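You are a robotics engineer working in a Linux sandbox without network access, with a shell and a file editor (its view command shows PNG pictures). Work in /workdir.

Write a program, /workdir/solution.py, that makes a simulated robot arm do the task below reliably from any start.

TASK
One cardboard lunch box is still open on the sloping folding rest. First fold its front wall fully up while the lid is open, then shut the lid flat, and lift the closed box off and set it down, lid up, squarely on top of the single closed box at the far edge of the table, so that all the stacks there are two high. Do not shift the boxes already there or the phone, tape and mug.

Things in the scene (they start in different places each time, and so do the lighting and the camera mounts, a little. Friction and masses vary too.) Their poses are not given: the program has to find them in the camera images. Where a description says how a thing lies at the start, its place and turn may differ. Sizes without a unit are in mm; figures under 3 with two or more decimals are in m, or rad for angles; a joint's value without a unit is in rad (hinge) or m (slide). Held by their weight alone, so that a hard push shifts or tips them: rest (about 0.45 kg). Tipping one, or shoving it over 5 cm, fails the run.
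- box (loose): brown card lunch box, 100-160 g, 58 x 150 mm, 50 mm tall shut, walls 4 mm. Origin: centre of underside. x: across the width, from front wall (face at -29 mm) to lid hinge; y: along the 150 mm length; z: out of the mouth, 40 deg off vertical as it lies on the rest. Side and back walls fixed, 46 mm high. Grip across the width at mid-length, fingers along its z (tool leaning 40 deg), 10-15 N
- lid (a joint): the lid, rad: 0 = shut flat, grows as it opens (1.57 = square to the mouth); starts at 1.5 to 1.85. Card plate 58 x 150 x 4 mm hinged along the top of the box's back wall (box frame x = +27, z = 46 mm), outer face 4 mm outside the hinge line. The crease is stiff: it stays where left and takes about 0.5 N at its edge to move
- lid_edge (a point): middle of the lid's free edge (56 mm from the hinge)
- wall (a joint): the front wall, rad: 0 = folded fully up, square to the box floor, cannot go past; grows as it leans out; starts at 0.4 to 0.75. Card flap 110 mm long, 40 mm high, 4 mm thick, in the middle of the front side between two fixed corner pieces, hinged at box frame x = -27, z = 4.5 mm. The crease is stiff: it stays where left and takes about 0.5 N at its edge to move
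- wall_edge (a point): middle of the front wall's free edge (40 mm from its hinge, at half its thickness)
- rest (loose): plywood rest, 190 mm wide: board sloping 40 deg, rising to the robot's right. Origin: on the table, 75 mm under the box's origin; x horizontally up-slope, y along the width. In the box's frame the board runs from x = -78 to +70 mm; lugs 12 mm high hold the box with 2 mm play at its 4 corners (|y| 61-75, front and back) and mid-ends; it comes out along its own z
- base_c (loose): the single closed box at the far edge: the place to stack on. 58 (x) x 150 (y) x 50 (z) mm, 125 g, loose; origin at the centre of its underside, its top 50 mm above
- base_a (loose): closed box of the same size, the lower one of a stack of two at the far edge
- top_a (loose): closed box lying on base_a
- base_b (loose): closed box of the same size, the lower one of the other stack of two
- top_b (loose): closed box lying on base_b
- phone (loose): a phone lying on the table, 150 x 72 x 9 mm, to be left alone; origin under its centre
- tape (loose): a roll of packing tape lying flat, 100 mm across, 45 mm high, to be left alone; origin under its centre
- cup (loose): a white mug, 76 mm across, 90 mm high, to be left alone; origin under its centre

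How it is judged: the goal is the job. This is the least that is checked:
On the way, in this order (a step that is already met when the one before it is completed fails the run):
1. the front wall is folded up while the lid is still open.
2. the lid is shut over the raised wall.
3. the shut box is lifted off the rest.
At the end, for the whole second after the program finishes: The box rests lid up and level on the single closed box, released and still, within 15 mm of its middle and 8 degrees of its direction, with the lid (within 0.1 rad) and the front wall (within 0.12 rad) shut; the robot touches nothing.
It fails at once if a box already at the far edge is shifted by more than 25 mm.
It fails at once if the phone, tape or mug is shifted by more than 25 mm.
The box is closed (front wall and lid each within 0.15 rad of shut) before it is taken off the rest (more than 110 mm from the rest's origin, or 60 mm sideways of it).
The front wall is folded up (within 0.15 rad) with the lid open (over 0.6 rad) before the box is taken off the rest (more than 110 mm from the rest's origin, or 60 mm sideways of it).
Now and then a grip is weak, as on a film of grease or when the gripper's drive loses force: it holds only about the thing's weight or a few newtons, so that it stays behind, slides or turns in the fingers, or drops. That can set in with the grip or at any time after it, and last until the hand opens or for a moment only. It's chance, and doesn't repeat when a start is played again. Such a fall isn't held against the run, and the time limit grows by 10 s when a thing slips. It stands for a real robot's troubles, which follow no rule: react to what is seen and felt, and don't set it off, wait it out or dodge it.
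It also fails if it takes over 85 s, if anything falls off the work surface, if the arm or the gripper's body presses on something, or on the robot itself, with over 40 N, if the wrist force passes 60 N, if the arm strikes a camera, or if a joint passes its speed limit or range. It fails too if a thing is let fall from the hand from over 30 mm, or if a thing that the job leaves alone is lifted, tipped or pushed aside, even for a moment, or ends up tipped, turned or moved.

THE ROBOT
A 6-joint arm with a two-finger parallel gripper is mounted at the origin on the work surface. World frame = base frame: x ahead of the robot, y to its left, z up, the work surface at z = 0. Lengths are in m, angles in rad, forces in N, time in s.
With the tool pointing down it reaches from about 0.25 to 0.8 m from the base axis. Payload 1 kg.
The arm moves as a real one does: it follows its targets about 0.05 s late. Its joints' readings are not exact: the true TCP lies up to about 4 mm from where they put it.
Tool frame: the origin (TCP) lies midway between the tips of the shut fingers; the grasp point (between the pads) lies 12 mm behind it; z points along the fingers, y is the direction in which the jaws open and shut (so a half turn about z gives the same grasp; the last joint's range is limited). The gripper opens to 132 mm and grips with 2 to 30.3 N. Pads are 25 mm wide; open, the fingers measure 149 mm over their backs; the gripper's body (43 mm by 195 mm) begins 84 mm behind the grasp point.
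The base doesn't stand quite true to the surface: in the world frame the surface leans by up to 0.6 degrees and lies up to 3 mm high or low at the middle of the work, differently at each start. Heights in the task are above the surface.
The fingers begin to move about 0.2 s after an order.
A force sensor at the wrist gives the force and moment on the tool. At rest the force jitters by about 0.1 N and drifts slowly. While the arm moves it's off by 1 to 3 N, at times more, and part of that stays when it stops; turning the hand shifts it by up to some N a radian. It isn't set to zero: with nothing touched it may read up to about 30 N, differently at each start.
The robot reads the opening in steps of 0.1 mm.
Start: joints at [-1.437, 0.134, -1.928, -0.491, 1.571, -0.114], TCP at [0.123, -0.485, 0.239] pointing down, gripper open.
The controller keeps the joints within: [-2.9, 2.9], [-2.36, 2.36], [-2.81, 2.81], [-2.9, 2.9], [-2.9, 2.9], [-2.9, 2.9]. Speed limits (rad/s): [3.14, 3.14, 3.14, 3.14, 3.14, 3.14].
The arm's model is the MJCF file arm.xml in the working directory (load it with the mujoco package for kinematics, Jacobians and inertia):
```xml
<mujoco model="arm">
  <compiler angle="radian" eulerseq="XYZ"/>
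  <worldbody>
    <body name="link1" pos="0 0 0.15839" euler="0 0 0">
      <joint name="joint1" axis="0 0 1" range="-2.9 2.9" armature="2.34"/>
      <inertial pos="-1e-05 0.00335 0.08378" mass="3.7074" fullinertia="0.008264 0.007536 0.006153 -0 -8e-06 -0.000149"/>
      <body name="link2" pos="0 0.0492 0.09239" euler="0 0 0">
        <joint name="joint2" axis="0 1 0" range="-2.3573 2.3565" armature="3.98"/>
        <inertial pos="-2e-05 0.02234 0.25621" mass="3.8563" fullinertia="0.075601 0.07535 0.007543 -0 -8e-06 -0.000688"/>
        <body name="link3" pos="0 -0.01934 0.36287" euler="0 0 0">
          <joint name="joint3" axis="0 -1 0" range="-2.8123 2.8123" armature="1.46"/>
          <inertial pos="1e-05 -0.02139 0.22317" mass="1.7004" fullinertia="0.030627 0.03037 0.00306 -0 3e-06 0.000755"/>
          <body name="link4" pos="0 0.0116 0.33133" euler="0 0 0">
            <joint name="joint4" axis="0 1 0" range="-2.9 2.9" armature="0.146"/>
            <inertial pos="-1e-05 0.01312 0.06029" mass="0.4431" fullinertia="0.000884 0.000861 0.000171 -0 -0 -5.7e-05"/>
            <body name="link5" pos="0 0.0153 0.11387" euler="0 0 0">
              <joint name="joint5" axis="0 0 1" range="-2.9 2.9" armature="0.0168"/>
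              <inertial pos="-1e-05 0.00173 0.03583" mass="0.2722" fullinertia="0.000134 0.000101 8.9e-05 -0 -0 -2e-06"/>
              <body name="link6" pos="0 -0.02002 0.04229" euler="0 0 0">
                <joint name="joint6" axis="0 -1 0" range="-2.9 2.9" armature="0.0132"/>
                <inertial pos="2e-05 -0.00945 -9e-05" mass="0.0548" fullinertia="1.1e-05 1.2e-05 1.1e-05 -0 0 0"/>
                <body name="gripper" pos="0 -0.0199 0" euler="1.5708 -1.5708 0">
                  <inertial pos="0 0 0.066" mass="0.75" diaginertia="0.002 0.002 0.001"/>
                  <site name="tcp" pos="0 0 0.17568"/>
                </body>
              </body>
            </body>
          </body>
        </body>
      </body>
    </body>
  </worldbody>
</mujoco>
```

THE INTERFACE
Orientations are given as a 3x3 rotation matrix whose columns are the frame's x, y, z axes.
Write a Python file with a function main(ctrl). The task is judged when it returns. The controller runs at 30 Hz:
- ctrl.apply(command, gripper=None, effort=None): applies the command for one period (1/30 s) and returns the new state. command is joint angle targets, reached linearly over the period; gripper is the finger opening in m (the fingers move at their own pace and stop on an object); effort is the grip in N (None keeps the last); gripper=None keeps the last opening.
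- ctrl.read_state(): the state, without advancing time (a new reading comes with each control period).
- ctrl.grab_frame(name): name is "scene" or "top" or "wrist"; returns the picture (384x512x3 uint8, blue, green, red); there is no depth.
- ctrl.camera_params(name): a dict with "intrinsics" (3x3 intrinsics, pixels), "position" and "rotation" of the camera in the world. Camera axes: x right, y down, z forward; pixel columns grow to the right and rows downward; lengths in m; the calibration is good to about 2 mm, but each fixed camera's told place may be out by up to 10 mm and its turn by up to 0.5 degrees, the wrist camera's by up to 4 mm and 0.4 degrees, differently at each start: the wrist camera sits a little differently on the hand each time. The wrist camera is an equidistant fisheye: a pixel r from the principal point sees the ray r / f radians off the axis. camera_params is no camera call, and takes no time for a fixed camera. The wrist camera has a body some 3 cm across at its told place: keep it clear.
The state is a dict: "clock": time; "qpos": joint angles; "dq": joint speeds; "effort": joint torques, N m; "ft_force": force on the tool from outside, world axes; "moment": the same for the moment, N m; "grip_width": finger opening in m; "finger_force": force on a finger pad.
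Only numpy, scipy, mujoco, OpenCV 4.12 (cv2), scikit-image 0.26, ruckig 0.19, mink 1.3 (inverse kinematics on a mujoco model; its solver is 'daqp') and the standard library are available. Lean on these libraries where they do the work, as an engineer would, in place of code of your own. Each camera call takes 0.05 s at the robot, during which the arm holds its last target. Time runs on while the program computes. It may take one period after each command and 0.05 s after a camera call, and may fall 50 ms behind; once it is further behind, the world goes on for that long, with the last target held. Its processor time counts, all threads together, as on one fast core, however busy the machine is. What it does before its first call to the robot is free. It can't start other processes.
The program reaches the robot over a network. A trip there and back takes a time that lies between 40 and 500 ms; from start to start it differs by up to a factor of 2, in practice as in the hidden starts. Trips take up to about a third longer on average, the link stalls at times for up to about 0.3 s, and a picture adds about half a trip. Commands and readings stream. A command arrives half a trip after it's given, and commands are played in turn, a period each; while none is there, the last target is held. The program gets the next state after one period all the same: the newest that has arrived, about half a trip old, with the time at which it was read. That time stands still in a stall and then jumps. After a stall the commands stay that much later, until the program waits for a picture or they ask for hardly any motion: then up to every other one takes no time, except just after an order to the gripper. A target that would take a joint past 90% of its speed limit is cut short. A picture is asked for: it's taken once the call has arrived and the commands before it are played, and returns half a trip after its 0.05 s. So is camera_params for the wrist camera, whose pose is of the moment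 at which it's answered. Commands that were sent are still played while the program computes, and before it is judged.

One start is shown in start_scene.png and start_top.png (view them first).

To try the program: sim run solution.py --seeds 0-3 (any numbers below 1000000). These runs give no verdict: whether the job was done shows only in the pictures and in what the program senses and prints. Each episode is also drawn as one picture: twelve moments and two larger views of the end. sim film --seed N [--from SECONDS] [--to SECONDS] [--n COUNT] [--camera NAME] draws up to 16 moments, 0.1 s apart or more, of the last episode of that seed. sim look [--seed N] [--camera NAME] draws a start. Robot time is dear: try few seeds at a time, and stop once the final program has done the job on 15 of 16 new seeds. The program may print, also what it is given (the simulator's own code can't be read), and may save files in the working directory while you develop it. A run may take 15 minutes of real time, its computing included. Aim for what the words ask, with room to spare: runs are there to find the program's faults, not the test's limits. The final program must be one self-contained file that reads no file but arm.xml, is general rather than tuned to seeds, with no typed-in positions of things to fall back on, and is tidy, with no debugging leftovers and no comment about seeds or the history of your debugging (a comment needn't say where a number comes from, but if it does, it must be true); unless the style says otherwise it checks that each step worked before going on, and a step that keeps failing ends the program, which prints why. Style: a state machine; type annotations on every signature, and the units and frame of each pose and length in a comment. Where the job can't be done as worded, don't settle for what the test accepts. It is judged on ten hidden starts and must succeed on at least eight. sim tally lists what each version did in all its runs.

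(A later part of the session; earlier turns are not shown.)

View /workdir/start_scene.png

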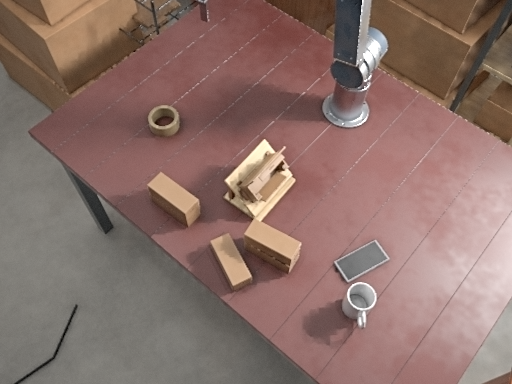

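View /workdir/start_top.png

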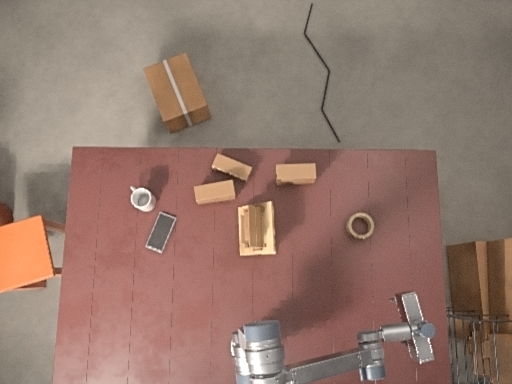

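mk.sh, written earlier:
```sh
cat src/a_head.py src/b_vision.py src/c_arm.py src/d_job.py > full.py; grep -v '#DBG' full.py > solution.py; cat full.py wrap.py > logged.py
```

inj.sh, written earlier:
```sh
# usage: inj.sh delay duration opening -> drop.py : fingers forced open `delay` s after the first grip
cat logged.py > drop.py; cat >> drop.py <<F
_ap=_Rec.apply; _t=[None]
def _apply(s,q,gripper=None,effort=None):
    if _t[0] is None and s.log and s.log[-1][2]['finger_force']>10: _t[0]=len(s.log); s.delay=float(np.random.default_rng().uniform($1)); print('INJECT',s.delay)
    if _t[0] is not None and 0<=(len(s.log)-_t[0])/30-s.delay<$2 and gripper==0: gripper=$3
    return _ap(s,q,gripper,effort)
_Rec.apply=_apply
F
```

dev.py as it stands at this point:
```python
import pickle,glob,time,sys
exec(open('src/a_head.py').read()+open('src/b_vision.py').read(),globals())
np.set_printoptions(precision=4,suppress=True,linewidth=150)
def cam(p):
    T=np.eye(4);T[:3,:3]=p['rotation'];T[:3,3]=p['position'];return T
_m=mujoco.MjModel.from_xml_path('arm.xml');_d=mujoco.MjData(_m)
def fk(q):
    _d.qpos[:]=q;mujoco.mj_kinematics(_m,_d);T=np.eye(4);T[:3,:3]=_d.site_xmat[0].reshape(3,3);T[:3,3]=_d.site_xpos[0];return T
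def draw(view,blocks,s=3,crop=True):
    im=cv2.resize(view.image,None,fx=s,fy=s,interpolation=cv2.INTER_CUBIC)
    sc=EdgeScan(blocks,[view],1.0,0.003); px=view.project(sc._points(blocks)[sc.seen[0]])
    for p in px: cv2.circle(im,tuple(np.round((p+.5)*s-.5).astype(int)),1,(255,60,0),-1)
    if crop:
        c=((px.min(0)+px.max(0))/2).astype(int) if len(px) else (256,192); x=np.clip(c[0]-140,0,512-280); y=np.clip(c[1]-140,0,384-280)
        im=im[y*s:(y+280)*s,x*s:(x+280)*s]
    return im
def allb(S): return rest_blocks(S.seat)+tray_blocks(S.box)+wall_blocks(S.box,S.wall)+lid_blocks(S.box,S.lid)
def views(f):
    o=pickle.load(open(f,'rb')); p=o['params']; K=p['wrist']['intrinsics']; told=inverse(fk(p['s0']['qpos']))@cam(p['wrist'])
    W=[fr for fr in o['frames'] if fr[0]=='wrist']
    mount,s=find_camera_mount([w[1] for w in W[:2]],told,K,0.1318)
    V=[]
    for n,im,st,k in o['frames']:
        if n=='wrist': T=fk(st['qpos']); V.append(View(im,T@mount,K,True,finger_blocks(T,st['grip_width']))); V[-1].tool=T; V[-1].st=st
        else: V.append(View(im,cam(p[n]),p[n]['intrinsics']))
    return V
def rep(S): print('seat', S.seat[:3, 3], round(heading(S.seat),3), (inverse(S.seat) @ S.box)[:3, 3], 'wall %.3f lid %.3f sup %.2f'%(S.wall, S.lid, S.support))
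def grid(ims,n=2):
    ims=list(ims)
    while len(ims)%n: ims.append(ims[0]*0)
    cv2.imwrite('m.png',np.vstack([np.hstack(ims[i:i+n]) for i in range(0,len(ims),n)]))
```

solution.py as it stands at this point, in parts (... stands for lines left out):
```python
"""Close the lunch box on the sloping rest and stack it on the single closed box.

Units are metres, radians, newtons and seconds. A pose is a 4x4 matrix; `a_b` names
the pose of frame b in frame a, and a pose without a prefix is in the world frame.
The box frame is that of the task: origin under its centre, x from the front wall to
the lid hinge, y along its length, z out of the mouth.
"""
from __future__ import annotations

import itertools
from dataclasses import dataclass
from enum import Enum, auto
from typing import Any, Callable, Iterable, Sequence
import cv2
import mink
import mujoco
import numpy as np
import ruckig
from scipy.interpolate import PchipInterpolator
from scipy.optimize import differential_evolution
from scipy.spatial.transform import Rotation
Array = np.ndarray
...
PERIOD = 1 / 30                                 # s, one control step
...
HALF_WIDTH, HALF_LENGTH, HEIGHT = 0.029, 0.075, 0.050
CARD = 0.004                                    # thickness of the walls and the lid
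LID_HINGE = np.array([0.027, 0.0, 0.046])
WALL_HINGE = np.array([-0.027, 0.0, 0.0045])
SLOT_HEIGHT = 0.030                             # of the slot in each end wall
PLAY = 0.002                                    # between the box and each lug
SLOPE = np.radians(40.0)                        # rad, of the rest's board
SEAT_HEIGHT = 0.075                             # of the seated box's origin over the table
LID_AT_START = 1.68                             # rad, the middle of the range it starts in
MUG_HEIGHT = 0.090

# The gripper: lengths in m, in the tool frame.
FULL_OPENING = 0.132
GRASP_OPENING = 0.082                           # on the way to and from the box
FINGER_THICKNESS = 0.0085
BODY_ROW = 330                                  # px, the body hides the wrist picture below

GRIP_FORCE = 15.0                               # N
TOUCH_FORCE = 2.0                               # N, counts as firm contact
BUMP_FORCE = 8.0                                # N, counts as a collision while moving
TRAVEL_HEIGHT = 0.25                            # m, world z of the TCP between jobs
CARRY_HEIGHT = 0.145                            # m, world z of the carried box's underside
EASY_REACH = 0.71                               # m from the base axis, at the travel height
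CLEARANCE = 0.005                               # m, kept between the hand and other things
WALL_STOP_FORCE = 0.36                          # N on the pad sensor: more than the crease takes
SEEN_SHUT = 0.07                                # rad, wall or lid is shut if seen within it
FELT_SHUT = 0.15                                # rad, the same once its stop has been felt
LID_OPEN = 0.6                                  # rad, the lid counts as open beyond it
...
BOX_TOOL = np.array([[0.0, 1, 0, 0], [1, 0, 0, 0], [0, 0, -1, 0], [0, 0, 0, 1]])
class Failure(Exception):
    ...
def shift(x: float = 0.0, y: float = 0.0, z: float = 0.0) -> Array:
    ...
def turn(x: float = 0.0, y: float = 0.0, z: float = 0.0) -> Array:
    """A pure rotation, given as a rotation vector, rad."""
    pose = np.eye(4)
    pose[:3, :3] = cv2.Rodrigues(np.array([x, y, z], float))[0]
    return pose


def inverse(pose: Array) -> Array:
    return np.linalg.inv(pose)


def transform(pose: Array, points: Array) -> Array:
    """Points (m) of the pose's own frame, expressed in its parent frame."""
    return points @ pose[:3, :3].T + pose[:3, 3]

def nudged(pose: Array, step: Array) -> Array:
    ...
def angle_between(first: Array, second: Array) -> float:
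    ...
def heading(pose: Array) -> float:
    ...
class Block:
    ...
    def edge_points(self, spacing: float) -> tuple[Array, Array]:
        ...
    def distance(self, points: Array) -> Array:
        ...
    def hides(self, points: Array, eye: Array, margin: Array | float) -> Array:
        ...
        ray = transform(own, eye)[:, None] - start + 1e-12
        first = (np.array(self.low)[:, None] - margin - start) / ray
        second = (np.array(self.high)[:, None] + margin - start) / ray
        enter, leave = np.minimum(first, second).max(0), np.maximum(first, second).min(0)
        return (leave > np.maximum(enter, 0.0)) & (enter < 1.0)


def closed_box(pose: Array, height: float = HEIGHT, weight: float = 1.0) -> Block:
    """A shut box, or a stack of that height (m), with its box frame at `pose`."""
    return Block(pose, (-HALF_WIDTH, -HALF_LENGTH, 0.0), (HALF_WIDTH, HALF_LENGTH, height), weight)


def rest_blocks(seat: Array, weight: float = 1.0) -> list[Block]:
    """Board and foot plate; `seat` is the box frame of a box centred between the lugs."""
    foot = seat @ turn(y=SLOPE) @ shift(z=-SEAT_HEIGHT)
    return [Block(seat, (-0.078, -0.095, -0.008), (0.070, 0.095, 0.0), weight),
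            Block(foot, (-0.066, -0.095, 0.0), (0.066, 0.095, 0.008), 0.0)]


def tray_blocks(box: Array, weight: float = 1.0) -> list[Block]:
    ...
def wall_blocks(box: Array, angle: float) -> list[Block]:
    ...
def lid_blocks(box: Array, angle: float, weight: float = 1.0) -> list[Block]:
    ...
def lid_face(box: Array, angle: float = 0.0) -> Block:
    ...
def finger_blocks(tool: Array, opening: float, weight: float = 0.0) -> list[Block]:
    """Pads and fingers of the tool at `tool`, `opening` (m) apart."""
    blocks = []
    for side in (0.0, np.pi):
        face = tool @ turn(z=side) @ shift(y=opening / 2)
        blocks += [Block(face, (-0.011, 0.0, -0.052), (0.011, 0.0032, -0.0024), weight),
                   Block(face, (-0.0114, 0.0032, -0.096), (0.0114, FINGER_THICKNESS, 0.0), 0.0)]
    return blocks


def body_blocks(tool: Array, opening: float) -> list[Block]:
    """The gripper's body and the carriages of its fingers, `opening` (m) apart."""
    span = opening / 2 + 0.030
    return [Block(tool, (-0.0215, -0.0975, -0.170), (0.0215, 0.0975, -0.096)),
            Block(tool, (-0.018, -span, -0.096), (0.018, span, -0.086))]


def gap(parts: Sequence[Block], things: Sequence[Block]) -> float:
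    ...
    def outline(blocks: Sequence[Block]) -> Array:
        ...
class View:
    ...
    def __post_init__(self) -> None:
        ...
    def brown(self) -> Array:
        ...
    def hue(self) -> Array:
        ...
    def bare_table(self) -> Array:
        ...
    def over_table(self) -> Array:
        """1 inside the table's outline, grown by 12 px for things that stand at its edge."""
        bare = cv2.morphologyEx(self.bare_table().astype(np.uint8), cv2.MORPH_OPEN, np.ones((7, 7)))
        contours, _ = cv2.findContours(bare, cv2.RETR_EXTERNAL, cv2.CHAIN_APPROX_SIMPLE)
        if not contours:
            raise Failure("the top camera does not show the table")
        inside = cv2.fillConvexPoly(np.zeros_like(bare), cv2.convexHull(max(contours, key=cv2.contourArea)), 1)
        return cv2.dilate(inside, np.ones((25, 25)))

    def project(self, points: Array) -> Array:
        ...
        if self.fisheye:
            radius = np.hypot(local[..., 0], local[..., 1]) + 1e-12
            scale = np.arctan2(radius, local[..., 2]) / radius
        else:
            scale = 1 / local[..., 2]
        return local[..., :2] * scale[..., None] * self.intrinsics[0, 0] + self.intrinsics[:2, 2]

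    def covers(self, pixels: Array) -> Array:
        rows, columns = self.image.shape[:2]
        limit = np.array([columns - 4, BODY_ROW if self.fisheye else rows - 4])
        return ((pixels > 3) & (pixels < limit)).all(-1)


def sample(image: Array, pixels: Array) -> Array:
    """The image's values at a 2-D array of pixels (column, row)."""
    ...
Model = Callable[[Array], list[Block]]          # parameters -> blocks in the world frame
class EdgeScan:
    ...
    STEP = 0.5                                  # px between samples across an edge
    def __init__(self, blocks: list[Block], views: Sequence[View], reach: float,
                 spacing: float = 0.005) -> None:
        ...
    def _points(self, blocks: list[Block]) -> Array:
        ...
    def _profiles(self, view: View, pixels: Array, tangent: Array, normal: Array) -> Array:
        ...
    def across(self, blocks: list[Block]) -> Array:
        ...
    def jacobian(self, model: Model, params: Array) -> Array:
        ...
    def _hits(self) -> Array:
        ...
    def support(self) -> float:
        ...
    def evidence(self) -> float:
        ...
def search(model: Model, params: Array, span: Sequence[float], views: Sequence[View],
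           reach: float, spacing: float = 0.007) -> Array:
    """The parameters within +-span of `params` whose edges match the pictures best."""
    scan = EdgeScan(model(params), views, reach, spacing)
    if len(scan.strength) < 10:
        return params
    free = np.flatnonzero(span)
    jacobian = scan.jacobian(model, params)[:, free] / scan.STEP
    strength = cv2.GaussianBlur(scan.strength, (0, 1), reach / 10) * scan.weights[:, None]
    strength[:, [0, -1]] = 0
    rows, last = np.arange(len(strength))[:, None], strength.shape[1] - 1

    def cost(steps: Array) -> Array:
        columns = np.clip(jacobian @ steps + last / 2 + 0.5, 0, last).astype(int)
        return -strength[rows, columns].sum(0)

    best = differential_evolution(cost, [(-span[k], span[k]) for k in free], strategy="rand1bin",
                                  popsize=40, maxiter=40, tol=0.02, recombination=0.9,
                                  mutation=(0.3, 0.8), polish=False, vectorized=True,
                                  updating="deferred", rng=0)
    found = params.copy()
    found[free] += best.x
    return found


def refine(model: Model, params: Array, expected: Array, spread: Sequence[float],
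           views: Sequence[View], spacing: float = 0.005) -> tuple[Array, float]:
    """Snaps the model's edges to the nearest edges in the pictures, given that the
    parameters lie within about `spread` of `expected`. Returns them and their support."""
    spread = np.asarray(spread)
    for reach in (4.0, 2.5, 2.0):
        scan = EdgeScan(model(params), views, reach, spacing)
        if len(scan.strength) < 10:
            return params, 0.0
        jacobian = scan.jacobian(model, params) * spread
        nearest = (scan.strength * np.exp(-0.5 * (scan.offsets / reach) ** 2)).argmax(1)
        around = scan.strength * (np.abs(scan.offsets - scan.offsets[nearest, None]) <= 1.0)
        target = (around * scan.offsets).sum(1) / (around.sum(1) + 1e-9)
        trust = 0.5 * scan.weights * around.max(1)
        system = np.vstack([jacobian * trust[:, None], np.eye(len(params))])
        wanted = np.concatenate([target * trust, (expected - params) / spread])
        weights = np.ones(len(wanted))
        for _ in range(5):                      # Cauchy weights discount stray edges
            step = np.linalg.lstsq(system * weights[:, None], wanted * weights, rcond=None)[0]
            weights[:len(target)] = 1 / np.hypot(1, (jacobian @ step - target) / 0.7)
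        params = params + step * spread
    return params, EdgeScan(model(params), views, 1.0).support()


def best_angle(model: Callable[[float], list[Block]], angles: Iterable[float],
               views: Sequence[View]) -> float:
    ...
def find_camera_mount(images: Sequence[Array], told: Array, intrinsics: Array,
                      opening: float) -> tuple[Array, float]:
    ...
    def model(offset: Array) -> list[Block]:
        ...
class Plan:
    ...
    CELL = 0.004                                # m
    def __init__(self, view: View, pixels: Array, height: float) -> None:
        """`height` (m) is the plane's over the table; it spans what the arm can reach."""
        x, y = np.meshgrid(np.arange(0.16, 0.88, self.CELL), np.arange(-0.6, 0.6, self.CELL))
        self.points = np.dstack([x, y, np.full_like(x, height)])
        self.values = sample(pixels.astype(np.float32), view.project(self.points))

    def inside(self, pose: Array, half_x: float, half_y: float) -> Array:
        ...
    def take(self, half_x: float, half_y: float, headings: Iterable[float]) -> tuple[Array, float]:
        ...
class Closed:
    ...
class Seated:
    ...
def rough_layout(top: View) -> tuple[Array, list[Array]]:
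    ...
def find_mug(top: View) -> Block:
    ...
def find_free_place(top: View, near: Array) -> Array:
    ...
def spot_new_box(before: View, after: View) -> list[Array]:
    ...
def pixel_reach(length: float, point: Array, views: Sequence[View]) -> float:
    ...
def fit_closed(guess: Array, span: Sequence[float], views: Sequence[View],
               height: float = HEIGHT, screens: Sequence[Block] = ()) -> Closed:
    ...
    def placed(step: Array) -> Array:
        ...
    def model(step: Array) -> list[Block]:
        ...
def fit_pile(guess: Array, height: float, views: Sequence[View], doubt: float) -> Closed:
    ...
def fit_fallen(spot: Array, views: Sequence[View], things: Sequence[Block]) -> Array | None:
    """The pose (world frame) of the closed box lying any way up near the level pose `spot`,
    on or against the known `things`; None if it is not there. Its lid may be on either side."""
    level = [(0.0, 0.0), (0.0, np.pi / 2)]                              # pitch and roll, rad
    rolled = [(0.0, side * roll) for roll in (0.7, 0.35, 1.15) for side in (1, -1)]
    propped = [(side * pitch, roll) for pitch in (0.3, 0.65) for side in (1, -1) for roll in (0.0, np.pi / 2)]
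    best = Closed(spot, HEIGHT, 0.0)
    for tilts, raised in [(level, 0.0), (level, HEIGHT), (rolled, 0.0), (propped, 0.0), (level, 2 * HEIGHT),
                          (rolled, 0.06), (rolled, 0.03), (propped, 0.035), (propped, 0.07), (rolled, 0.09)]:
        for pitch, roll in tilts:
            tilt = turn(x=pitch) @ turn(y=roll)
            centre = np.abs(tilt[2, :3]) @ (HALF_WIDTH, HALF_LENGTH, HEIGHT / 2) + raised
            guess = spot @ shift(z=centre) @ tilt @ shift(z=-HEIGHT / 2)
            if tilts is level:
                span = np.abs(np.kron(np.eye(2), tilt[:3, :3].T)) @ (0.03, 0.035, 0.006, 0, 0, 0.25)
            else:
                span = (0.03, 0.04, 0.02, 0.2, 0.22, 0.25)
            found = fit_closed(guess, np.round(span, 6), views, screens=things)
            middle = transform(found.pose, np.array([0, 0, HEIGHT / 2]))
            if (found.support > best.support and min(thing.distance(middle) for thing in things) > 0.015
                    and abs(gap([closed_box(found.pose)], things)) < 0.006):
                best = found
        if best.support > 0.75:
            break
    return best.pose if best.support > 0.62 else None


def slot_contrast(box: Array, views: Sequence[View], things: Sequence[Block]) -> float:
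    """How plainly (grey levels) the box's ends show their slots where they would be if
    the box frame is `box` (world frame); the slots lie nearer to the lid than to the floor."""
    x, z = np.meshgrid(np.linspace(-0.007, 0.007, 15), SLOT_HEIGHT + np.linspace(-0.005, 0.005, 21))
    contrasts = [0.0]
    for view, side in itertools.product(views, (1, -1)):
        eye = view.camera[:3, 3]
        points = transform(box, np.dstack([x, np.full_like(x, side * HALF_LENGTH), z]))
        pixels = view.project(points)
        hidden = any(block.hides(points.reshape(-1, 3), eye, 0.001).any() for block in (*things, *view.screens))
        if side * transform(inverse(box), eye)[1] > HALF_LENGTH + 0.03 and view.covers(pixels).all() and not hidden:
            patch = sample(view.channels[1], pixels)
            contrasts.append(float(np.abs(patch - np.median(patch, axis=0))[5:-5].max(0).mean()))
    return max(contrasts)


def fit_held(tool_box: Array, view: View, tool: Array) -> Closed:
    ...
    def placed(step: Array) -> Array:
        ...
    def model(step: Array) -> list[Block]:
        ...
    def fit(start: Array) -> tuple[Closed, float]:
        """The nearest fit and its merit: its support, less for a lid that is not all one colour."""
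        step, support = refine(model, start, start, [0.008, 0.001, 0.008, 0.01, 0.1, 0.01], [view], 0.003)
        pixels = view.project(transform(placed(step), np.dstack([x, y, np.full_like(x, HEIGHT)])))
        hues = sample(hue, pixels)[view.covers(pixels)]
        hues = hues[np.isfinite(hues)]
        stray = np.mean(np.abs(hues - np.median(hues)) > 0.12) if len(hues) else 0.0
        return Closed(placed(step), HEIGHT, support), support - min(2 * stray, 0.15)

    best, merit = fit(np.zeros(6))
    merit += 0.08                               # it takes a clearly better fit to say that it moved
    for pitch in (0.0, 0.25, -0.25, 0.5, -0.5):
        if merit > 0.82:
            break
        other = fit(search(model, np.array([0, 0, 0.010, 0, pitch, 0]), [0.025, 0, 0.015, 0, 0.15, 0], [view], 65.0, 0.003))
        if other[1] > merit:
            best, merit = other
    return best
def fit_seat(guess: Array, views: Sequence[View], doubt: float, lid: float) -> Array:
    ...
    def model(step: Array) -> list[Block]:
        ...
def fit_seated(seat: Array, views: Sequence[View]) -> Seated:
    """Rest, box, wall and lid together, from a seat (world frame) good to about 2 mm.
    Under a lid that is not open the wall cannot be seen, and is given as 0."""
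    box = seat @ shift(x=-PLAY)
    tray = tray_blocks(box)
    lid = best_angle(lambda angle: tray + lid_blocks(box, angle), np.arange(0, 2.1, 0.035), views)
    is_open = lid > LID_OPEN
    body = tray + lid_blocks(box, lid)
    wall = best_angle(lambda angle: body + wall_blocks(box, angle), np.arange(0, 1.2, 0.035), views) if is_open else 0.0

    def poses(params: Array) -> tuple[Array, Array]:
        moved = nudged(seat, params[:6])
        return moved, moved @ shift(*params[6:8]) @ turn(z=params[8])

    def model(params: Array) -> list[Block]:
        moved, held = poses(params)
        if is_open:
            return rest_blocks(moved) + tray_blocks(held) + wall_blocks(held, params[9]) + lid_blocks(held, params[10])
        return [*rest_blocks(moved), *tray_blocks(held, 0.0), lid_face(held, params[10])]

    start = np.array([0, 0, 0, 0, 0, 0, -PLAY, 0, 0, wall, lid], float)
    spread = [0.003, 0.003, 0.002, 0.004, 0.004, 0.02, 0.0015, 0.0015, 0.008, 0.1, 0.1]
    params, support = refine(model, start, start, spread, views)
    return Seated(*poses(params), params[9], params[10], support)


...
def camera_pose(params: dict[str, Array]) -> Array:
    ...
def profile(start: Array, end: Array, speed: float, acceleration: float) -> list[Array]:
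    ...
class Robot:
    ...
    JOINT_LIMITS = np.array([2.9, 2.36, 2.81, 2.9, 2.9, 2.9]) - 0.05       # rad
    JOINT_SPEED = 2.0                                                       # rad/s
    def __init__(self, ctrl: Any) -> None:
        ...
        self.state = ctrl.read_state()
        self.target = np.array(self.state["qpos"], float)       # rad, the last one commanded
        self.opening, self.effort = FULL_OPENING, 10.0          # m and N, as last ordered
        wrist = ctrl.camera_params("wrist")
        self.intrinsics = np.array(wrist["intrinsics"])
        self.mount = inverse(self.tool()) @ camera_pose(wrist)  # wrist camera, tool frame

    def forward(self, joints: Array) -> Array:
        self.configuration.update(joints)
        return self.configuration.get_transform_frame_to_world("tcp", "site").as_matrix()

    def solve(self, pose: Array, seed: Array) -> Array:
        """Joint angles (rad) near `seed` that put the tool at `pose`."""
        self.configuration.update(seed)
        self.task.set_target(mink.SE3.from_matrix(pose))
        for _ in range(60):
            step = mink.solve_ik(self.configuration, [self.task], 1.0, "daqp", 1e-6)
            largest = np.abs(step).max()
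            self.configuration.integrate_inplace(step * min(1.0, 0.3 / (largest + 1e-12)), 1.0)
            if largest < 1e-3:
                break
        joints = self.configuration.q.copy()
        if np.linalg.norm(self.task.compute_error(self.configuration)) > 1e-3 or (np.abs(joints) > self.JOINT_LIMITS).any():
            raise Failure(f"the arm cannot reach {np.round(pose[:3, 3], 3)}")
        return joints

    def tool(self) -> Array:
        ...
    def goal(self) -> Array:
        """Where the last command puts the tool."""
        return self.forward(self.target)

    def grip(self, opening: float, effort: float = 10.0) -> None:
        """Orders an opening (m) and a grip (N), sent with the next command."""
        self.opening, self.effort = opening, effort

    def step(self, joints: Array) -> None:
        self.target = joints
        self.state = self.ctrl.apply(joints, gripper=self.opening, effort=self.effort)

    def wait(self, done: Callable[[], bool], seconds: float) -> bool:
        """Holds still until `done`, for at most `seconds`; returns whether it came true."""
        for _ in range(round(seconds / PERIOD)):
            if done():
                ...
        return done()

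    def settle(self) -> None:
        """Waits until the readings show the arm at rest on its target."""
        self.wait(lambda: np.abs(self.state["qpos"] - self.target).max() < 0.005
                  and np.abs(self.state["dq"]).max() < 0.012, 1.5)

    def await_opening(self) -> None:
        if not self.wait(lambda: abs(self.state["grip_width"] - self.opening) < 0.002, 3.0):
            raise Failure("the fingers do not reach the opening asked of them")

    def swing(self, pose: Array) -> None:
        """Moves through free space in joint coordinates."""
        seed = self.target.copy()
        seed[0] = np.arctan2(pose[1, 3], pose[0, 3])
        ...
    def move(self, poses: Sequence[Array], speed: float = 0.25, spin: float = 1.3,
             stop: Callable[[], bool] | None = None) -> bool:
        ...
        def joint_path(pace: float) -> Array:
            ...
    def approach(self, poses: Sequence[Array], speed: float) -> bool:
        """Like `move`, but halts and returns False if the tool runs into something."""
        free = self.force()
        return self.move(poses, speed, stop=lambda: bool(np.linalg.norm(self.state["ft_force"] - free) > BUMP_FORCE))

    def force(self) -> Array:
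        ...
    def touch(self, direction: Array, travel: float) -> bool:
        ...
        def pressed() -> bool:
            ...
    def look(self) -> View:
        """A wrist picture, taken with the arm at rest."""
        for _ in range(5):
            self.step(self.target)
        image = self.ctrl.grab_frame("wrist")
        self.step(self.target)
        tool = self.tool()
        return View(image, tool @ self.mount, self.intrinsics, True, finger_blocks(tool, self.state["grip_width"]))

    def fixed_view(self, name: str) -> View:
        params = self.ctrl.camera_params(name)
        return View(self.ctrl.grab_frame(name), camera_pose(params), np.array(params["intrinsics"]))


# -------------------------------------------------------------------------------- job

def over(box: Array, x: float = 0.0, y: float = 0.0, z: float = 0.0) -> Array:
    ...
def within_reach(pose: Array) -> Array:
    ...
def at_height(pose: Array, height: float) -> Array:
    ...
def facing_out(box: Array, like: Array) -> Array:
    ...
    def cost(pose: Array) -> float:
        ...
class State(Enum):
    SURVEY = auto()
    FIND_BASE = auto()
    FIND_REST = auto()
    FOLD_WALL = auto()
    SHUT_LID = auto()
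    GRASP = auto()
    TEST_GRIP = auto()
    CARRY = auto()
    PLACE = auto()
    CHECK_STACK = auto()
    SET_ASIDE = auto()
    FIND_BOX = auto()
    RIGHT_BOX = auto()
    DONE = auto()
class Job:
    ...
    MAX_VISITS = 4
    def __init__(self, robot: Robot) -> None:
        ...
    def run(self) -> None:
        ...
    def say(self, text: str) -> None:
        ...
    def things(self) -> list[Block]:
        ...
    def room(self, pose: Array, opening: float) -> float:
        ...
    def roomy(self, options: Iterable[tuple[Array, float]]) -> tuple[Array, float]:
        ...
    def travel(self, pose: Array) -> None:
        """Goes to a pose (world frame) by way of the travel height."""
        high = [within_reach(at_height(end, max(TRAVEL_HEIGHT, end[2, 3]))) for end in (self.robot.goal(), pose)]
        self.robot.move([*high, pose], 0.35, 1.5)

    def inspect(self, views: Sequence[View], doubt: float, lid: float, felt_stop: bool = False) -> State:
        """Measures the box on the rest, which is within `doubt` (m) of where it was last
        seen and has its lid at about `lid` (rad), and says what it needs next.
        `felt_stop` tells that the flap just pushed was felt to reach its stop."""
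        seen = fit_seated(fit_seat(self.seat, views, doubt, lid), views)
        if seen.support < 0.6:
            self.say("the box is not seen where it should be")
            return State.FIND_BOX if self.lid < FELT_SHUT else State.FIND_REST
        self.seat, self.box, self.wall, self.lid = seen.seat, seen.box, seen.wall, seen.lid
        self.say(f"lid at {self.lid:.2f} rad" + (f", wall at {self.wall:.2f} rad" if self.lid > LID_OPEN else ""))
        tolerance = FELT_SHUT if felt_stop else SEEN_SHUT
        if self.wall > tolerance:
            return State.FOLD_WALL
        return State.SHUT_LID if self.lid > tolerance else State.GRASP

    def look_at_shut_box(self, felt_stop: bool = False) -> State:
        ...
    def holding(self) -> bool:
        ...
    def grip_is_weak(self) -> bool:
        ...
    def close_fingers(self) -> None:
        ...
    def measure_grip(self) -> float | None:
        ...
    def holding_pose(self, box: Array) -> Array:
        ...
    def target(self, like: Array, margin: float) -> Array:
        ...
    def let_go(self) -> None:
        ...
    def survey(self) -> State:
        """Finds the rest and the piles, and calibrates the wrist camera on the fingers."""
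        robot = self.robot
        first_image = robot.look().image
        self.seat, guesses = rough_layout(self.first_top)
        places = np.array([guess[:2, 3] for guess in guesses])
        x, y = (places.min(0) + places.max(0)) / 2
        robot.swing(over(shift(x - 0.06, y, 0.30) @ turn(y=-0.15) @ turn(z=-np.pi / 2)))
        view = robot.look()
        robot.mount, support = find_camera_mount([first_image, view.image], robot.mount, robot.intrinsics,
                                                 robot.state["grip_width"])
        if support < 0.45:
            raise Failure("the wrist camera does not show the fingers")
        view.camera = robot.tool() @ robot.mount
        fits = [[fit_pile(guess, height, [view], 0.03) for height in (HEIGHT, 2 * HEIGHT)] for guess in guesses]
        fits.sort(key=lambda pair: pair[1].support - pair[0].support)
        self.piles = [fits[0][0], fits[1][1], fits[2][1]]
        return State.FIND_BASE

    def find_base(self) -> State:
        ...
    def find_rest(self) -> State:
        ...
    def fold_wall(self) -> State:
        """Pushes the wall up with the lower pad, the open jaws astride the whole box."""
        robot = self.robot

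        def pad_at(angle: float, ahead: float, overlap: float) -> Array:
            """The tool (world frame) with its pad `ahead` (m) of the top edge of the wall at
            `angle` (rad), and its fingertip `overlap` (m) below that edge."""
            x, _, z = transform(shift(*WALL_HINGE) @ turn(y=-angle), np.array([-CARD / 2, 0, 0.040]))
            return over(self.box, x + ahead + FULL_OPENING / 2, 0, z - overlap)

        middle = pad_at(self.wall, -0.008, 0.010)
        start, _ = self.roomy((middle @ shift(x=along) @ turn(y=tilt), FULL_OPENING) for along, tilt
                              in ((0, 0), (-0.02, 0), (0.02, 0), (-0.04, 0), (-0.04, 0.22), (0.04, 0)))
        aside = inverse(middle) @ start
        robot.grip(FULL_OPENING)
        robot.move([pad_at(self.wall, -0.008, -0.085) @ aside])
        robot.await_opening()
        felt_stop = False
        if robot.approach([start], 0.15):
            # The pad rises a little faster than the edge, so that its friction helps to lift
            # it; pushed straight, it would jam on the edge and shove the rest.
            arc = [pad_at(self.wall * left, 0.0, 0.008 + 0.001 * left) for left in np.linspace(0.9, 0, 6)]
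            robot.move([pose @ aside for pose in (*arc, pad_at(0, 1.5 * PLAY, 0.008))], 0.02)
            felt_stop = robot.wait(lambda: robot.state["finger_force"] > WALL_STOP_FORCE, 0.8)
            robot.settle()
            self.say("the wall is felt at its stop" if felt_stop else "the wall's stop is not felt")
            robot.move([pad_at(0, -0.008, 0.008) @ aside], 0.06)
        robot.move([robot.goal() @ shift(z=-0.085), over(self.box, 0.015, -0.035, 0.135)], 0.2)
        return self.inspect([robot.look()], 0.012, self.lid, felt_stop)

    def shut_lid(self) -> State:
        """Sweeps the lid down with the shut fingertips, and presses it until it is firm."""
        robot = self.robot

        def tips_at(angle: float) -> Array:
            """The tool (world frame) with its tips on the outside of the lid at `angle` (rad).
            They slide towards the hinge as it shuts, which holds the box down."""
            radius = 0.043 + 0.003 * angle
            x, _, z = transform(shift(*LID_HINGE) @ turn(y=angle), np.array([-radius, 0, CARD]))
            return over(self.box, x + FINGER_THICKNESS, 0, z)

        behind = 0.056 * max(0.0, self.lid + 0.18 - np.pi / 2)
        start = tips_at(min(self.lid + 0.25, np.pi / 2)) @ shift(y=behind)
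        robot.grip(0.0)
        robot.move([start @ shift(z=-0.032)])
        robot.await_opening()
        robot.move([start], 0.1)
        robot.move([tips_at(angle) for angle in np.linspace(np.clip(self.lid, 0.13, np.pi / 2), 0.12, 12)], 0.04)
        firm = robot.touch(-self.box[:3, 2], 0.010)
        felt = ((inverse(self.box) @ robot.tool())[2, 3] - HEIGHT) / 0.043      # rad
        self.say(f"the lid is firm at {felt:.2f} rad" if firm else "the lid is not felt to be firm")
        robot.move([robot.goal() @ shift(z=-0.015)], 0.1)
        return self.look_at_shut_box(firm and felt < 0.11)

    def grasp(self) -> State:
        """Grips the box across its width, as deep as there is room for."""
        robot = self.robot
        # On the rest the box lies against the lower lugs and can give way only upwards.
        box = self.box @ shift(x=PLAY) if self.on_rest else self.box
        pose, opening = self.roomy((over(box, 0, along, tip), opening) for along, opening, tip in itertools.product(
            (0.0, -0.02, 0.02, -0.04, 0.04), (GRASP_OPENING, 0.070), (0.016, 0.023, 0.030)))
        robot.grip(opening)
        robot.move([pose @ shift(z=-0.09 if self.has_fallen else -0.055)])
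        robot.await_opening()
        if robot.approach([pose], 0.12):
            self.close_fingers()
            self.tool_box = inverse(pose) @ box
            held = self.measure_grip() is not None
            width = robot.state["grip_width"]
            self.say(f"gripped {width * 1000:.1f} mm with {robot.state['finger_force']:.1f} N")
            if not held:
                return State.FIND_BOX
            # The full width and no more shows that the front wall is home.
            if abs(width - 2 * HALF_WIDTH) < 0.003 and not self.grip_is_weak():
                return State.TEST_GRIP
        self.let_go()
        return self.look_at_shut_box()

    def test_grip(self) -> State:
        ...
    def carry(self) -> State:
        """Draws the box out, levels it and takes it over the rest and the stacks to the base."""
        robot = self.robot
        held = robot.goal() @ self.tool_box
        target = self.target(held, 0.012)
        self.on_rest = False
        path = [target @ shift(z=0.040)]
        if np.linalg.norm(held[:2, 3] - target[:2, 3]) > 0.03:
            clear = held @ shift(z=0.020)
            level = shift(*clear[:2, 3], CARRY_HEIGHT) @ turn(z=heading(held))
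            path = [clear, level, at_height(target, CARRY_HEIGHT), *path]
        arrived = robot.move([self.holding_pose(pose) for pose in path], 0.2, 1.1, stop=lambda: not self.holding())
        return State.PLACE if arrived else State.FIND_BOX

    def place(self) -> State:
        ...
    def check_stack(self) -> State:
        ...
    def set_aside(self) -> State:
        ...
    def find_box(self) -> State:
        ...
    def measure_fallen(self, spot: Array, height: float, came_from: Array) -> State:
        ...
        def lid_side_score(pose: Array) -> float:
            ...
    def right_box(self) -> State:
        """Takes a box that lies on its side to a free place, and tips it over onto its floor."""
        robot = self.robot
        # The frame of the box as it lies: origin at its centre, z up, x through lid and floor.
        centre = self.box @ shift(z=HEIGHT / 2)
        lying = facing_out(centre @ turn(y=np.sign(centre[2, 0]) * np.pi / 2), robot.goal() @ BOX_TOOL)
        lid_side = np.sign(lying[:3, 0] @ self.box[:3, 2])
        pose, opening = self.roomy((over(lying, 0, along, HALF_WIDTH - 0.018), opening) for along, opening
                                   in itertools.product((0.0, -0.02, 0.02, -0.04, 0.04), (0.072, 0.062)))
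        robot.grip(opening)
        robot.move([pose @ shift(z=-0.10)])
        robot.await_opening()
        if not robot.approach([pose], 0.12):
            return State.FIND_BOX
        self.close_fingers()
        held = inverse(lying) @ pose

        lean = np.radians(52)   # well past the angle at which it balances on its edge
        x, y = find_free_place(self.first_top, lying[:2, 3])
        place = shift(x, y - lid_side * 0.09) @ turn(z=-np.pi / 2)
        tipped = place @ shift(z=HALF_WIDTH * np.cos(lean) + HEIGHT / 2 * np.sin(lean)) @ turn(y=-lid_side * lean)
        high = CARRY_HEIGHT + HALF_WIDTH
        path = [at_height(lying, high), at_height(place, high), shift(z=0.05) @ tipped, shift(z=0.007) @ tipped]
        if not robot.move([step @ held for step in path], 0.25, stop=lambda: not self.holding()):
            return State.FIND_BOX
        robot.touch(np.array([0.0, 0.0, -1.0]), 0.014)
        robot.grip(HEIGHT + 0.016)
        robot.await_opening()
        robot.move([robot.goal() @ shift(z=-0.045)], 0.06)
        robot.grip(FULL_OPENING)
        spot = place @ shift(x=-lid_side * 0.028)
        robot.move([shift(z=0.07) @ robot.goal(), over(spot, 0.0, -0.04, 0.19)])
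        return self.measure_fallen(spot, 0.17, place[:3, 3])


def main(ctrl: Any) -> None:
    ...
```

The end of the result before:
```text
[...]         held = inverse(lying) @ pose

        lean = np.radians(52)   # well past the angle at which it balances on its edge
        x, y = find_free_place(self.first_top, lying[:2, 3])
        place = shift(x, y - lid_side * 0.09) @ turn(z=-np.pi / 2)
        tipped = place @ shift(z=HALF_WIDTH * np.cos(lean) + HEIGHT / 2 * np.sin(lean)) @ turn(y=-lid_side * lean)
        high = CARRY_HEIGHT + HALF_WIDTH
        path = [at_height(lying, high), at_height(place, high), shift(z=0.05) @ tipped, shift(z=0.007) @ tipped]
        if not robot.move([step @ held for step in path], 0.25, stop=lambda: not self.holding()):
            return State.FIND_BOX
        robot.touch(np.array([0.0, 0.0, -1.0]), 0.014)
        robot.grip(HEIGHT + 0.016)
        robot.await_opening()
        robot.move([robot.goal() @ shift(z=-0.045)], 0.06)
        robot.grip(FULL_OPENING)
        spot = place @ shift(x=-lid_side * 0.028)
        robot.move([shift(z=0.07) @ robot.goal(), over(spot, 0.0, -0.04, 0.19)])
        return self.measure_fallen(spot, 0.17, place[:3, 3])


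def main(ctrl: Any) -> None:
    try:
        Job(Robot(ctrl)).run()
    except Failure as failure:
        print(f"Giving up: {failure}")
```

```bash
cd /workdir; python - <<'E'
def edit(f,pairs):
    s=open(f).read()
    for a,b in pairs:
        assert a in s,a
        s=s.replace(a,b)
    open(f,'w').write(s)
edit('src/a_head.py',[
('''Units are metres, radians, newtons and seconds. A pose is a 4x4 matrix; `a_b` names
the pose of frame b in frame a, and a pose without a prefix is in the world frame.
The box frame is that of the task: origin under its centre, x from the front wall to
the lid hinge, y along its length, z out of the mouth.
''','''The top camera gives a rough layout. Cuboid models, fitted to the edges in wrist pictures,
then give poses and hinge angles, and touch confirms each contact. `Job` is the state machine.

Units are metres, radians, newtons and seconds. A pose is a 4x4 matrix, in the world frame
unless said otherwise. In `pose @ shift(...)` the offset is in that pose's own frame, and in
`shift(...) @ pose` it is in the world frame. The box frame has its origin under the box's
centre, x from the front wall to the lid hinge, y along its length and z out of the mouth.
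'''),
('def inverse(pose: Array) -> Array:\n','def inverse(pose: Array) -> Array:\n    """The parent frame\'s pose in the frame `pose`."""\n'),
('''    """Board and foot plate; `seat` is the box frame of a box centred between the lugs."""''','''    """Board and foot plate; `seat` (world frame) is the box frame of a box centred in the lugs."""'''),
('''"""Pads and fingers of the tool at `tool`, `opening` (m) apart."""''','''"""Pads and fingers, `opening` (m) apart, of the tool at `tool`; sizes in m, tool frame."""'''),
('''"""The gripper's body and the carriages of its fingers, `opening` (m) apart."""''','''"""The gripper's body and its fingers' carriages at `opening` (m); sizes in m, tool frame."""'''),
('''def closed_box(''','''# The models below take poses in the world frame; their sizes are in m, in each part's own frame.

def closed_box('''),
])
edit('src/b_vision.py',[
('''        inside = cv2.fillConvexPoly(np.zeros_like(bare), cv2.convexHull(max(contours, key=cv2.contourArea)), 1)
        return cv2.dilate(inside, np.ones((25, 25)))''','''        outline = cv2.convexHull(max(contours, key=cv2.contourArea))
        return cv2.dilate(cv2.fillConvexPoly(np.zeros_like(bare), outline, 1), np.ones((25, 25)))'''),
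('''    def covers(self, pixels: Array) -> Array:
''','''    def covers(self, pixels: Array) -> Array:
        """Which pixels (column, row) lie in the usable part of the picture."""
'''),
('''    """The parameters within +-span of `params` whose edges match the pictures best."""''','''    """The parameters (m and rad) within +-span of `params` whose edges match the pictures
    best, looking `reach` (px) to either side of points `spacing` (m) apart."""'''),
('''    """Snaps the model's edges to the nearest edges in the pictures, given that the
    parameters lie within''','''    """Snaps the model's edges to the nearest edges in the pictures, given that the parameters
    (m and rad) lie within'''),
('''        """`height` (m) is the plane's over the table; it spans what the arm can reach."""''','''        """The plane lies `height` (m) over the table and spans the arm's reach (world x, y in m)."""'''),
('''    best = Closed(spot, HEIGHT, 0.0)
''','''    best = Closed(spot, HEIGHT, 0.0)
    # The likeliest ways to lie come first, each with its lowest point's height (m) over the table.
'''),
('''            if tilts is level:
''','''            if tilts is level:                  # it can only slide on its support and turn about z
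'''),
('''        hidden = any(block.hides(points.reshape(-1, 3), eye, 0.001).any() for block in (*things, *view.screens))
        if side * transform(inverse(box), eye)[1] > HALF_LENGTH + 0.03 and view.covers(pixels).all() and not hidden:''','''        facing = side * transform(inverse(box), eye)[1] > HALF_LENGTH + 0.03
        hidden = any(block.hides(points.reshape(-1, 3), eye, 0.001).any()
                     for block in (*things, *view.screens))
        if facing and view.covers(pixels).all() and not hidden:'''),
('''        other = fit(search(model, np.array([0, 0, 0.010, 0, pitch, 0]), [0.025, 0, 0.015, 0, 0.15, 0], [view], 65.0, 0.003))
        if other[1] > merit:
            best, merit = other
''','''        slid = np.array([0, 0, 0.010, 0, pitch, 0])     # m and rad, tool frame
        other, other_merit = fit(search(model, slid, [0.025, 0, 0.015, 0, 0.15, 0], [view], 65.0, 0.003))
        if other_merit > merit:
            best, merit = other, other_merit
'''),
('''    wall = best_angle(lambda angle: body + wall_blocks(box, angle), np.arange(0, 1.2, 0.035), views) if is_open else 0.0
''','''    wall_angles = np.arange(0, 1.2, 0.035) if is_open else [0.0]
    wall = best_angle(lambda angle: body + wall_blocks(box, angle), wall_angles, views)
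'''),
('''            return rest_blocks(moved) + tray_blocks(held) + wall_blocks(held, params[9]) + lid_blocks(held, params[10])''','''            flaps = wall_blocks(held, params[9]) + lid_blocks(held, params[10])
            return rest_blocks(moved) + tray_blocks(held) + flaps'''),
('''    start = np.array([0, 0, 0, 0, 0, 0, -PLAY''','''    # The seat's shift and turn (world frame), the box's x, y and turn in it, wall and lid: m and rad.
    start = np.array([0, 0, 0, 0, 0, 0, -PLAY'''),
])
edit('src/c_arm.py',[
('''    def forward(self, joints: Array) -> Array:
''','''    def forward(self, joints: Array) -> Array:
        """The tool at these joint angles (rad)."""
'''),
('''    def step(self, joints: Array) -> None:
''','''    def step(self, joints: Array) -> None:
        """Commands joint angles (rad) for one period."""
'''),
('''    def await_opening(self) -> None:
''','''    def await_opening(self) -> None:
        """Waits until the fingers are at the opening last ordered."""
'''),
('''    def fixed_view(self, name: str) -> View:
''','''    def fixed_view(self, name: str) -> View:
        """A picture from one of the fixed cameras."""
'''),
('''        if np.linalg.norm(self.task.compute_error(self.configuration)) > 1e-3 or (np''','''        miss = np.linalg.norm(self.task.compute_error(self.configuration))
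        if miss > 1e-3 or (np'''),
('''        return self.move(poses, speed, stop=lambda: bool(np.linalg.norm(self.state["ft_force"] - free) > BUMP_FORCE))
''','''
        def bumped() -> bool:
            return bool(np.linalg.norm(self.state["ft_force"] - free) > BUMP_FORCE)

        return self.move(poses, speed, stop=bumped)
'''),
('''        return View(image, tool @ self.mount, self.intrinsics, True, finger_blocks(tool, self.state["grip_width"]))''','''        fingers = finger_blocks(tool, self.state["grip_width"])
        return View(image, tool @ self.mount, self.intrinsics, True, fingers)'''),
])
edit('src/d_job.py',[
('''        high = [within_reach(at_height(end, max(TRAVEL_HEIGHT, end[2, 3]))) for end in (self.robot.goal(), pose)]''','''        high = [within_reach(at_height(end, max(TRAVEL_HEIGHT, end[2, 3])))
                for end in (self.robot.goal(), pose)]'''),
('''        self.say(f"lid at {self.lid:.2f} rad" + (f", wall at {self.wall:.2f} rad" if self.lid > LID_OPEN else ""))''','''        wall = f", wall at {self.wall:.2f} rad" if self.lid > LID_OPEN else ""
        self.say(f"lid at {self.lid:.2f} rad{wall}")'''),
('''        fits = [[fit_pile(guess, height, [view], 0.03) for height in (HEIGHT, 2 * HEIGHT)] for guess in guesses]''','''        fits = [[fit_pile(guess, height, [view], 0.03) for height in (HEIGHT, 2 * HEIGHT)]
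                for guess in guesses]'''),
('''        robot.move([tips_at(angle) for angle in np.linspace(np.clip(self.lid, 0.13, np.pi / 2), 0.12, 12)], 0.04)''','''        sweep = np.linspace(np.clip(self.lid, 0.13, np.pi / 2), 0.12, 12)       # rad
        robot.move([tips_at(angle) for angle in sweep], 0.04)'''),
('''        behind = 0.056 * max(0.0, self.lid + 0.18 - np.pi / 2)
''','''        behind = 0.056 * max(0.0, self.lid + 0.18 - np.pi / 2)      # m along the box's x
'''),
('''        pose, opening = self.roomy((over(box, 0, along, tip), opening) for along, opening, tip in itertools.product(
            (0.0, -0.02, 0.02, -0.04, 0.04), (GRASP_OPENING, 0.070), (0.016, 0.023, 0.030)))''','''        choices = itertools.product(GRIP_PLACES, (GRASP_OPENING, 0.070), (0.016, 0.023, 0.030))
        pose, opening = self.roomy((over(box, 0, along, tip), opening) for along, opening, tip in choices)'''),
("itertools.product((0.0, -0.02, 0.02, -0.04, 0.04), (0.072, 0.062))","itertools.product(GRIP_PLACES, (0.072, 0.062))"),
('''        arrived = robot.move([self.holding_pose(pose) for pose in path], 0.2, 1.1, stop=lambda: not self.holding())''','''        poses = [self.holding_pose(pose) for pose in path]
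        arrived = robot.move(poses, 0.2, 1.1, stop=lambda: not self.holding())'''),
('''        tipped = place @ shift(z=HALF_WIDTH * np.cos(lean) + HEIGHT / 2 * np.sin(lean)) @ turn(y=-lid_side * lean)
        high = CARRY_HEIGHT + HALF_WIDTH
        path = [at_height(lying, high), at_height(place, high), shift(z=0.05) @ tipped, shift(z=0.007) @ tipped]''','''        on_edge = HALF_WIDTH * np.cos(lean) + HEIGHT / 2 * np.sin(lean)         # m, the centre's world z
        tipped = place @ shift(z=on_edge) @ turn(y=-lid_side * lean)
        high = CARRY_HEIGHT + HALF_WIDTH                                        # m, the same while carried
        path = [at_height(lying, high), at_height(place, high),
                shift(z=0.05) @ tipped, shift(z=0.007) @ tipped]'''),
('''        held = inverse(lying) @ pose
''','''        held = inverse(lying) @ pose            # the tool, in that frame
'''),
('''        aside = inverse(middle) @ start
''','''        aside = inverse(middle) @ start         # tool frame: keeps the hand clear of a stack
'''),
])
edit('src/a_head.py',[("FINGER_THICKNESS =","GRIP_PLACES = (0.0, -0.02, 0.02, -0.04, 0.04)   # along the box from its middle, best first\nFINGER_THICKNESS =")])
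E
sh mk.sh; awk 'length>110' solution.py; sed -n '/^class Job/,/# ---- states/p' solution.py; sh inj.sh 1.2,1.3 0.9 0.064; sim run drop.py --seeds 28 | sed -n '1,2p;/INJECT/,$p'; sh inj.sh 4.1,4.4 0.6 0.064; sim run drop.py --seeds 13,29 | sed -n '/^seed/,+1p;/INJECT/,/pkl/p' | grep -v held
```

```text
class Job:
    """The state machine: each state's method acts, checks, and returns the next state."""

    MAX_VISITS = 4

    def __init__(self, robot: Robot) -> None:
        self.robot = robot
        self.home = robot.goal()        # tool, world frame: out of the top camera's way
        self.first_top = robot.fixed_view("top")
        self.mug = find_mug(self.first_top)
        self.piles: list[Closed] = []   # the single box first
        self.seat = np.eye(4)           # world frame
        self.box = np.eye(4)            # the lunch box when last seen lying, world frame
        self.tool_box = np.eye(4)       # the lunch box while held, tool frame
        self.wall, self.lid = 0.0, np.pi / 2    # rad, as last seen
        self.on_rest = True
        self.has_fallen = False

    def run(self) -> None:
        visits = dict.fromkeys(State, 0)
        state = State.SURVEY
        while state is not State.DONE:
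            visits[state] += 1
            if visits[state] > self.MAX_VISITS:
                raise Failure(f"{state.name} was tried {self.MAX_VISITS} times without success")
            self.say(state.name)
            state = getattr(self, state.name.lower())()
        self.say("done: the closed box lies on the single box")

    # ---- helpers

    def say(self, text: str) -> None:
        print(f"{self.robot.state['clock']:5.1f} s  {text}")

    def things(self) -> list[Block]:
        """What stands on the table besides the lunch box, world frame."""
        piles = [closed_box(pile.pose, pile.height, 0.0) for pile in self.piles]
        return [*piles, *rest_blocks(self.seat, 0.0)]

    def room(self, pose: Array, opening: float) -> float:
        """How far (m) the hand at `pose` (world frame) and `opening` (m) is from other things.
        The mug counts only after a fall: until then the gripper's body stays above it."""
        things = self.things() + ([self.mug] if self.has_fallen else [])
        return gap(body_blocks(pose, opening) + finger_blocks(pose, opening), things)

    def roomy(self, options: Iterable[tuple[Array, float]]) -> tuple[Array, float]:
        """The first tool pose (world frame) and opening (m) at which the hand keeps clear
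        of other things; failing that, the one with the most room."""
        tried = []
        for option in options:
            tried.append((self.room(*option), option))
            if tried[-1][0] > CLEARANCE:
                break
        room, best = max(tried, key=lambda entry: entry[0])
        if room < -CLEARANCE:
            raise Failure("there is no room for the hand at the box")
        return best

    def travel(self, pose: Array) -> None:
        """Goes to a pose (world frame) by way of the travel height."""
        high = [within_reach(at_height(end, max(TRAVEL_HEIGHT, end[2, 3])))
                for end in (self.robot.goal(), pose)]
        self.robot.move([*high, pose], 0.35, 1.5)

    def inspect(self, views: Sequence[View], doubt: float, lid: float, felt_stop: bool = False) -> State:
        """Measures the box on the rest, which is within `doubt` (m) of where it was last
        seen and has its lid at about `lid` (rad), and says what it needs next.
        `felt_stop` tells that the flap just pushed was felt to reach its stop."""
        seen = fit_seated(fit_seat(self.seat, views, doubt, lid), views)
        if seen.support < 0.6:
            self.say("the box is not seen where it should be")
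            return State.FIND_BOX if self.lid < FELT_SHUT else State.FIND_REST
        self.seat, self.box, self.wall, self.lid = seen.seat, seen.box, seen.wall, seen.lid
        wall = f", wall at {self.wall:.2f} rad" if self.lid > LID_OPEN else ""
        self.say(f"lid at {self.lid:.2f} rad{wall}")
        tolerance = FELT_SHUT if felt_stop else SEEN_SHUT
        if self.wall > tolerance:
            return State.FOLD_WALL
        return State.SHUT_LID if self.lid > tolerance else State.GRASP

    def look_at_shut_box(self, felt_stop: bool = False) -> State:
        """Backs away from the box that should lie shut where it was, and measures it."""
        if not self.on_rest:
            return State.FIND_BOX
        self.robot.grip(GRASP_OPENING)
        self.robot.move([over(self.seat, -0.02, -0.005, 0.115)])
        self.robot.await_opening()
        return self.inspect([self.robot.look()], 0.015, 0.0, felt_stop)

    def holding(self) -> bool:
        return self.robot.state["grip_width"] > 0.04

    def grip_is_weak(self) -> bool:
        return self.robot.state["finger_force"] < GRIP_FORCE / 2

    def close_fingers(self) -> None:
        self.robot.settle()
        self.robot.grip(0.0, GRIP_FORCE)
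        self.robot.wait(lambda: not self.grip_is_weak(), 1.5)

    def measure_grip(self) -> float | None:
        """Updates the box's pose in the hand. Returns how far (m) its ends have moved
        since that was last known, infinity if it is held in some way that cannot be made
        out, or None if it is not in the hand."""
        self.robot.wait(lambda: self.robot.state["finger_force"] > 0.1, 1.0)
        view = self.robot.look()
        if not self.holding():
            return None
        tool = self.robot.tool()
        seen = fit_held(self.tool_box, view, tool)
        if seen.support < 0.57:
            return np.inf
        before, self.tool_box = self.tool_box, inverse(tool) @ seen.pose
        ends = np.array([[0, -HALF_LENGTH, HEIGHT], [0, HALF_LENGTH, HEIGHT]])
        return float(np.linalg.norm(transform(self.tool_box, ends) - transform(before, ends), axis=1).max())

    def holding_pose(self, box: Array) -> Array:
        """The tool (world frame) that puts the held box at `box`."""
        return box @ inverse(self.tool_box)

    def target(self, like: Array, margin: float) -> Array:
        """The box frame on top of the single box, turned most like `like` (world frame), and
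        shifted as far as it takes to keep `margin` (m) from the stacks, but no further than that."""
        top = facing_out(self.piles[0].pose, like) @ shift(z=HEIGHT)
        stacks = [closed_box(pile.pose, pile.height) for pile in self.piles[1:]]
        ways = np.array([(1, 0), (-1, 0), (0, 1), (0, -1)])
        options = [top] + [top @ shift(*way * margin * share) for share in (0.5, 1.0) for way in ways]
        return max(options, key=lambda pose: min(gap([closed_box(pose)], stacks), margin))

    def let_go(self) -> None:
        """Opens the fingers and draws them back until they are clear of the box."""
        robot = self.robot
        robot.grip(next((opening for opening in (GRASP_OPENING, 0.072)
                         if self.room(robot.goal(), opening) > CLEARANCE), 0.066))
        robot.await_opening()
        robot.move([robot.goal() @ shift(z=-0.05)], 0.12)

    # ---- states
seed 28: ran (70.03 s, 1.48 s of it while the program computed)
  peaks (forces smoothed over 0.04 s; joint_speed as a share of its limit): {'wrist_N': 5.6, 'joint_speed': 0.64}
    INJECT 1.2510469314257056
       held 0.7534101967784491 [0.0002 0.0001 0.0138] 0.007838970891098173
     25.8 s  gripped 57.8 mm with 15.0 N
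     25.8 s  TEST_GRIP
       held 0.7792166604640636 [0.0001 0.0003 0.0132] 0.013788372144699437
     26.9 s  CARRY
     28.3 s  FIND_BOX
       fallen [0.548 0.272] [0.5536 0.2866 0.0306] [ 0.1044 -0.9945  0.0005] [(1.743309497833252, np.float64(1.4448398298148737)), (9.08394718170166, np.float64(9.38241684972004))]
     34.6 s  RIGHT_BOX
       fallen [0.284 0.294] [0.2839 0.3046 0.0001] [-0.0006 -0.0007  1.    ] [(1.370398998260498, np.float64(4.67039774670091)), (1.720771074295044, np.float64(-1.5792276741453686))]
     49.1 s  GRASP
       grasp 0.082 [-0.     0.     0.016]
       held 0.8841180781523387 [-0.0002  0.0001  0.0145] -0.010675100072863394
     52.4 s  gripped 57.8 mm with 15.0 N
     52.4 s  TEST_GRIP
       held 0.8784145527415805 [-0.0002  0.      0.0146] -0.012393819492033536
     53.5 s  CARRY
     58.1 s  PLACE
       held 0.8287172668510013 [0.0004 0.     0.0149] -0.010962048620372887
     62.3 s  CHECK_STACK
     63.6 s  the box is 0.9 mm and 0.0 degrees off the base
        0.8788063490247152 [ 0.0009 -0.0003  0.0001]
     68.7 s  done: the closed box lies on the single box
    data/r_215707437.pkl
seed 28 drawn, picture: /workdir/pics/film_46_28.png
1 run
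seed 13: ran (35.3 s, 1.21 s of it while the program computed)
  peaks (forces smoothed over 0.04 s; joint_speed as a share of its limit): {'wrist_N': 7.66, 'joint_speed': 0.64}
    INJECT 4.313046490161223
     26.3 s  gripped 57.8 mm with 15.0 N
     26.3 s  TEST_GRIP
     27.5 s  CARRY
     30.4 s  PLACE
     32.8 s  CHECK_STACK
     33.9 s  the box is 3.9 mm and 2.0 degrees off the base
        0.872030300043878 [-0.0008 -0.0038 -0.0006]
     33.9 s  done: the closed box lies on the single box
    data/r_215729847.pkl
seed 29: ran (35.38 s, 1.56 s of it while the program computed)
  peaks (forces smoothed over 0.04 s; joint_speed as a share of its limit): {'wrist_N': 7.93, 'joint_speed': 0.56}
    INJECT 4.173988936129378
     25.0 s  gripped 57.8 mm with 15.0 N
     25.0 s  TEST_GRIP
     26.4 s  CARRY
     29.1 s  PLACE
     32.7 s  CHECK_STACK
     33.9 s  the box is 1.9 mm and 1.0 degrees off the base
        0.8671483333621707 [-0.0013 -0.0015 -0.0004]
     33.9 s  done: the closed box lies on the single box
    data/r_215730083.pkl
seed 13 drawn, picture: /workdir/pics/film_48_13.png
seed 29 drawn, picture: /workdir/pics/film_48_29.png
```

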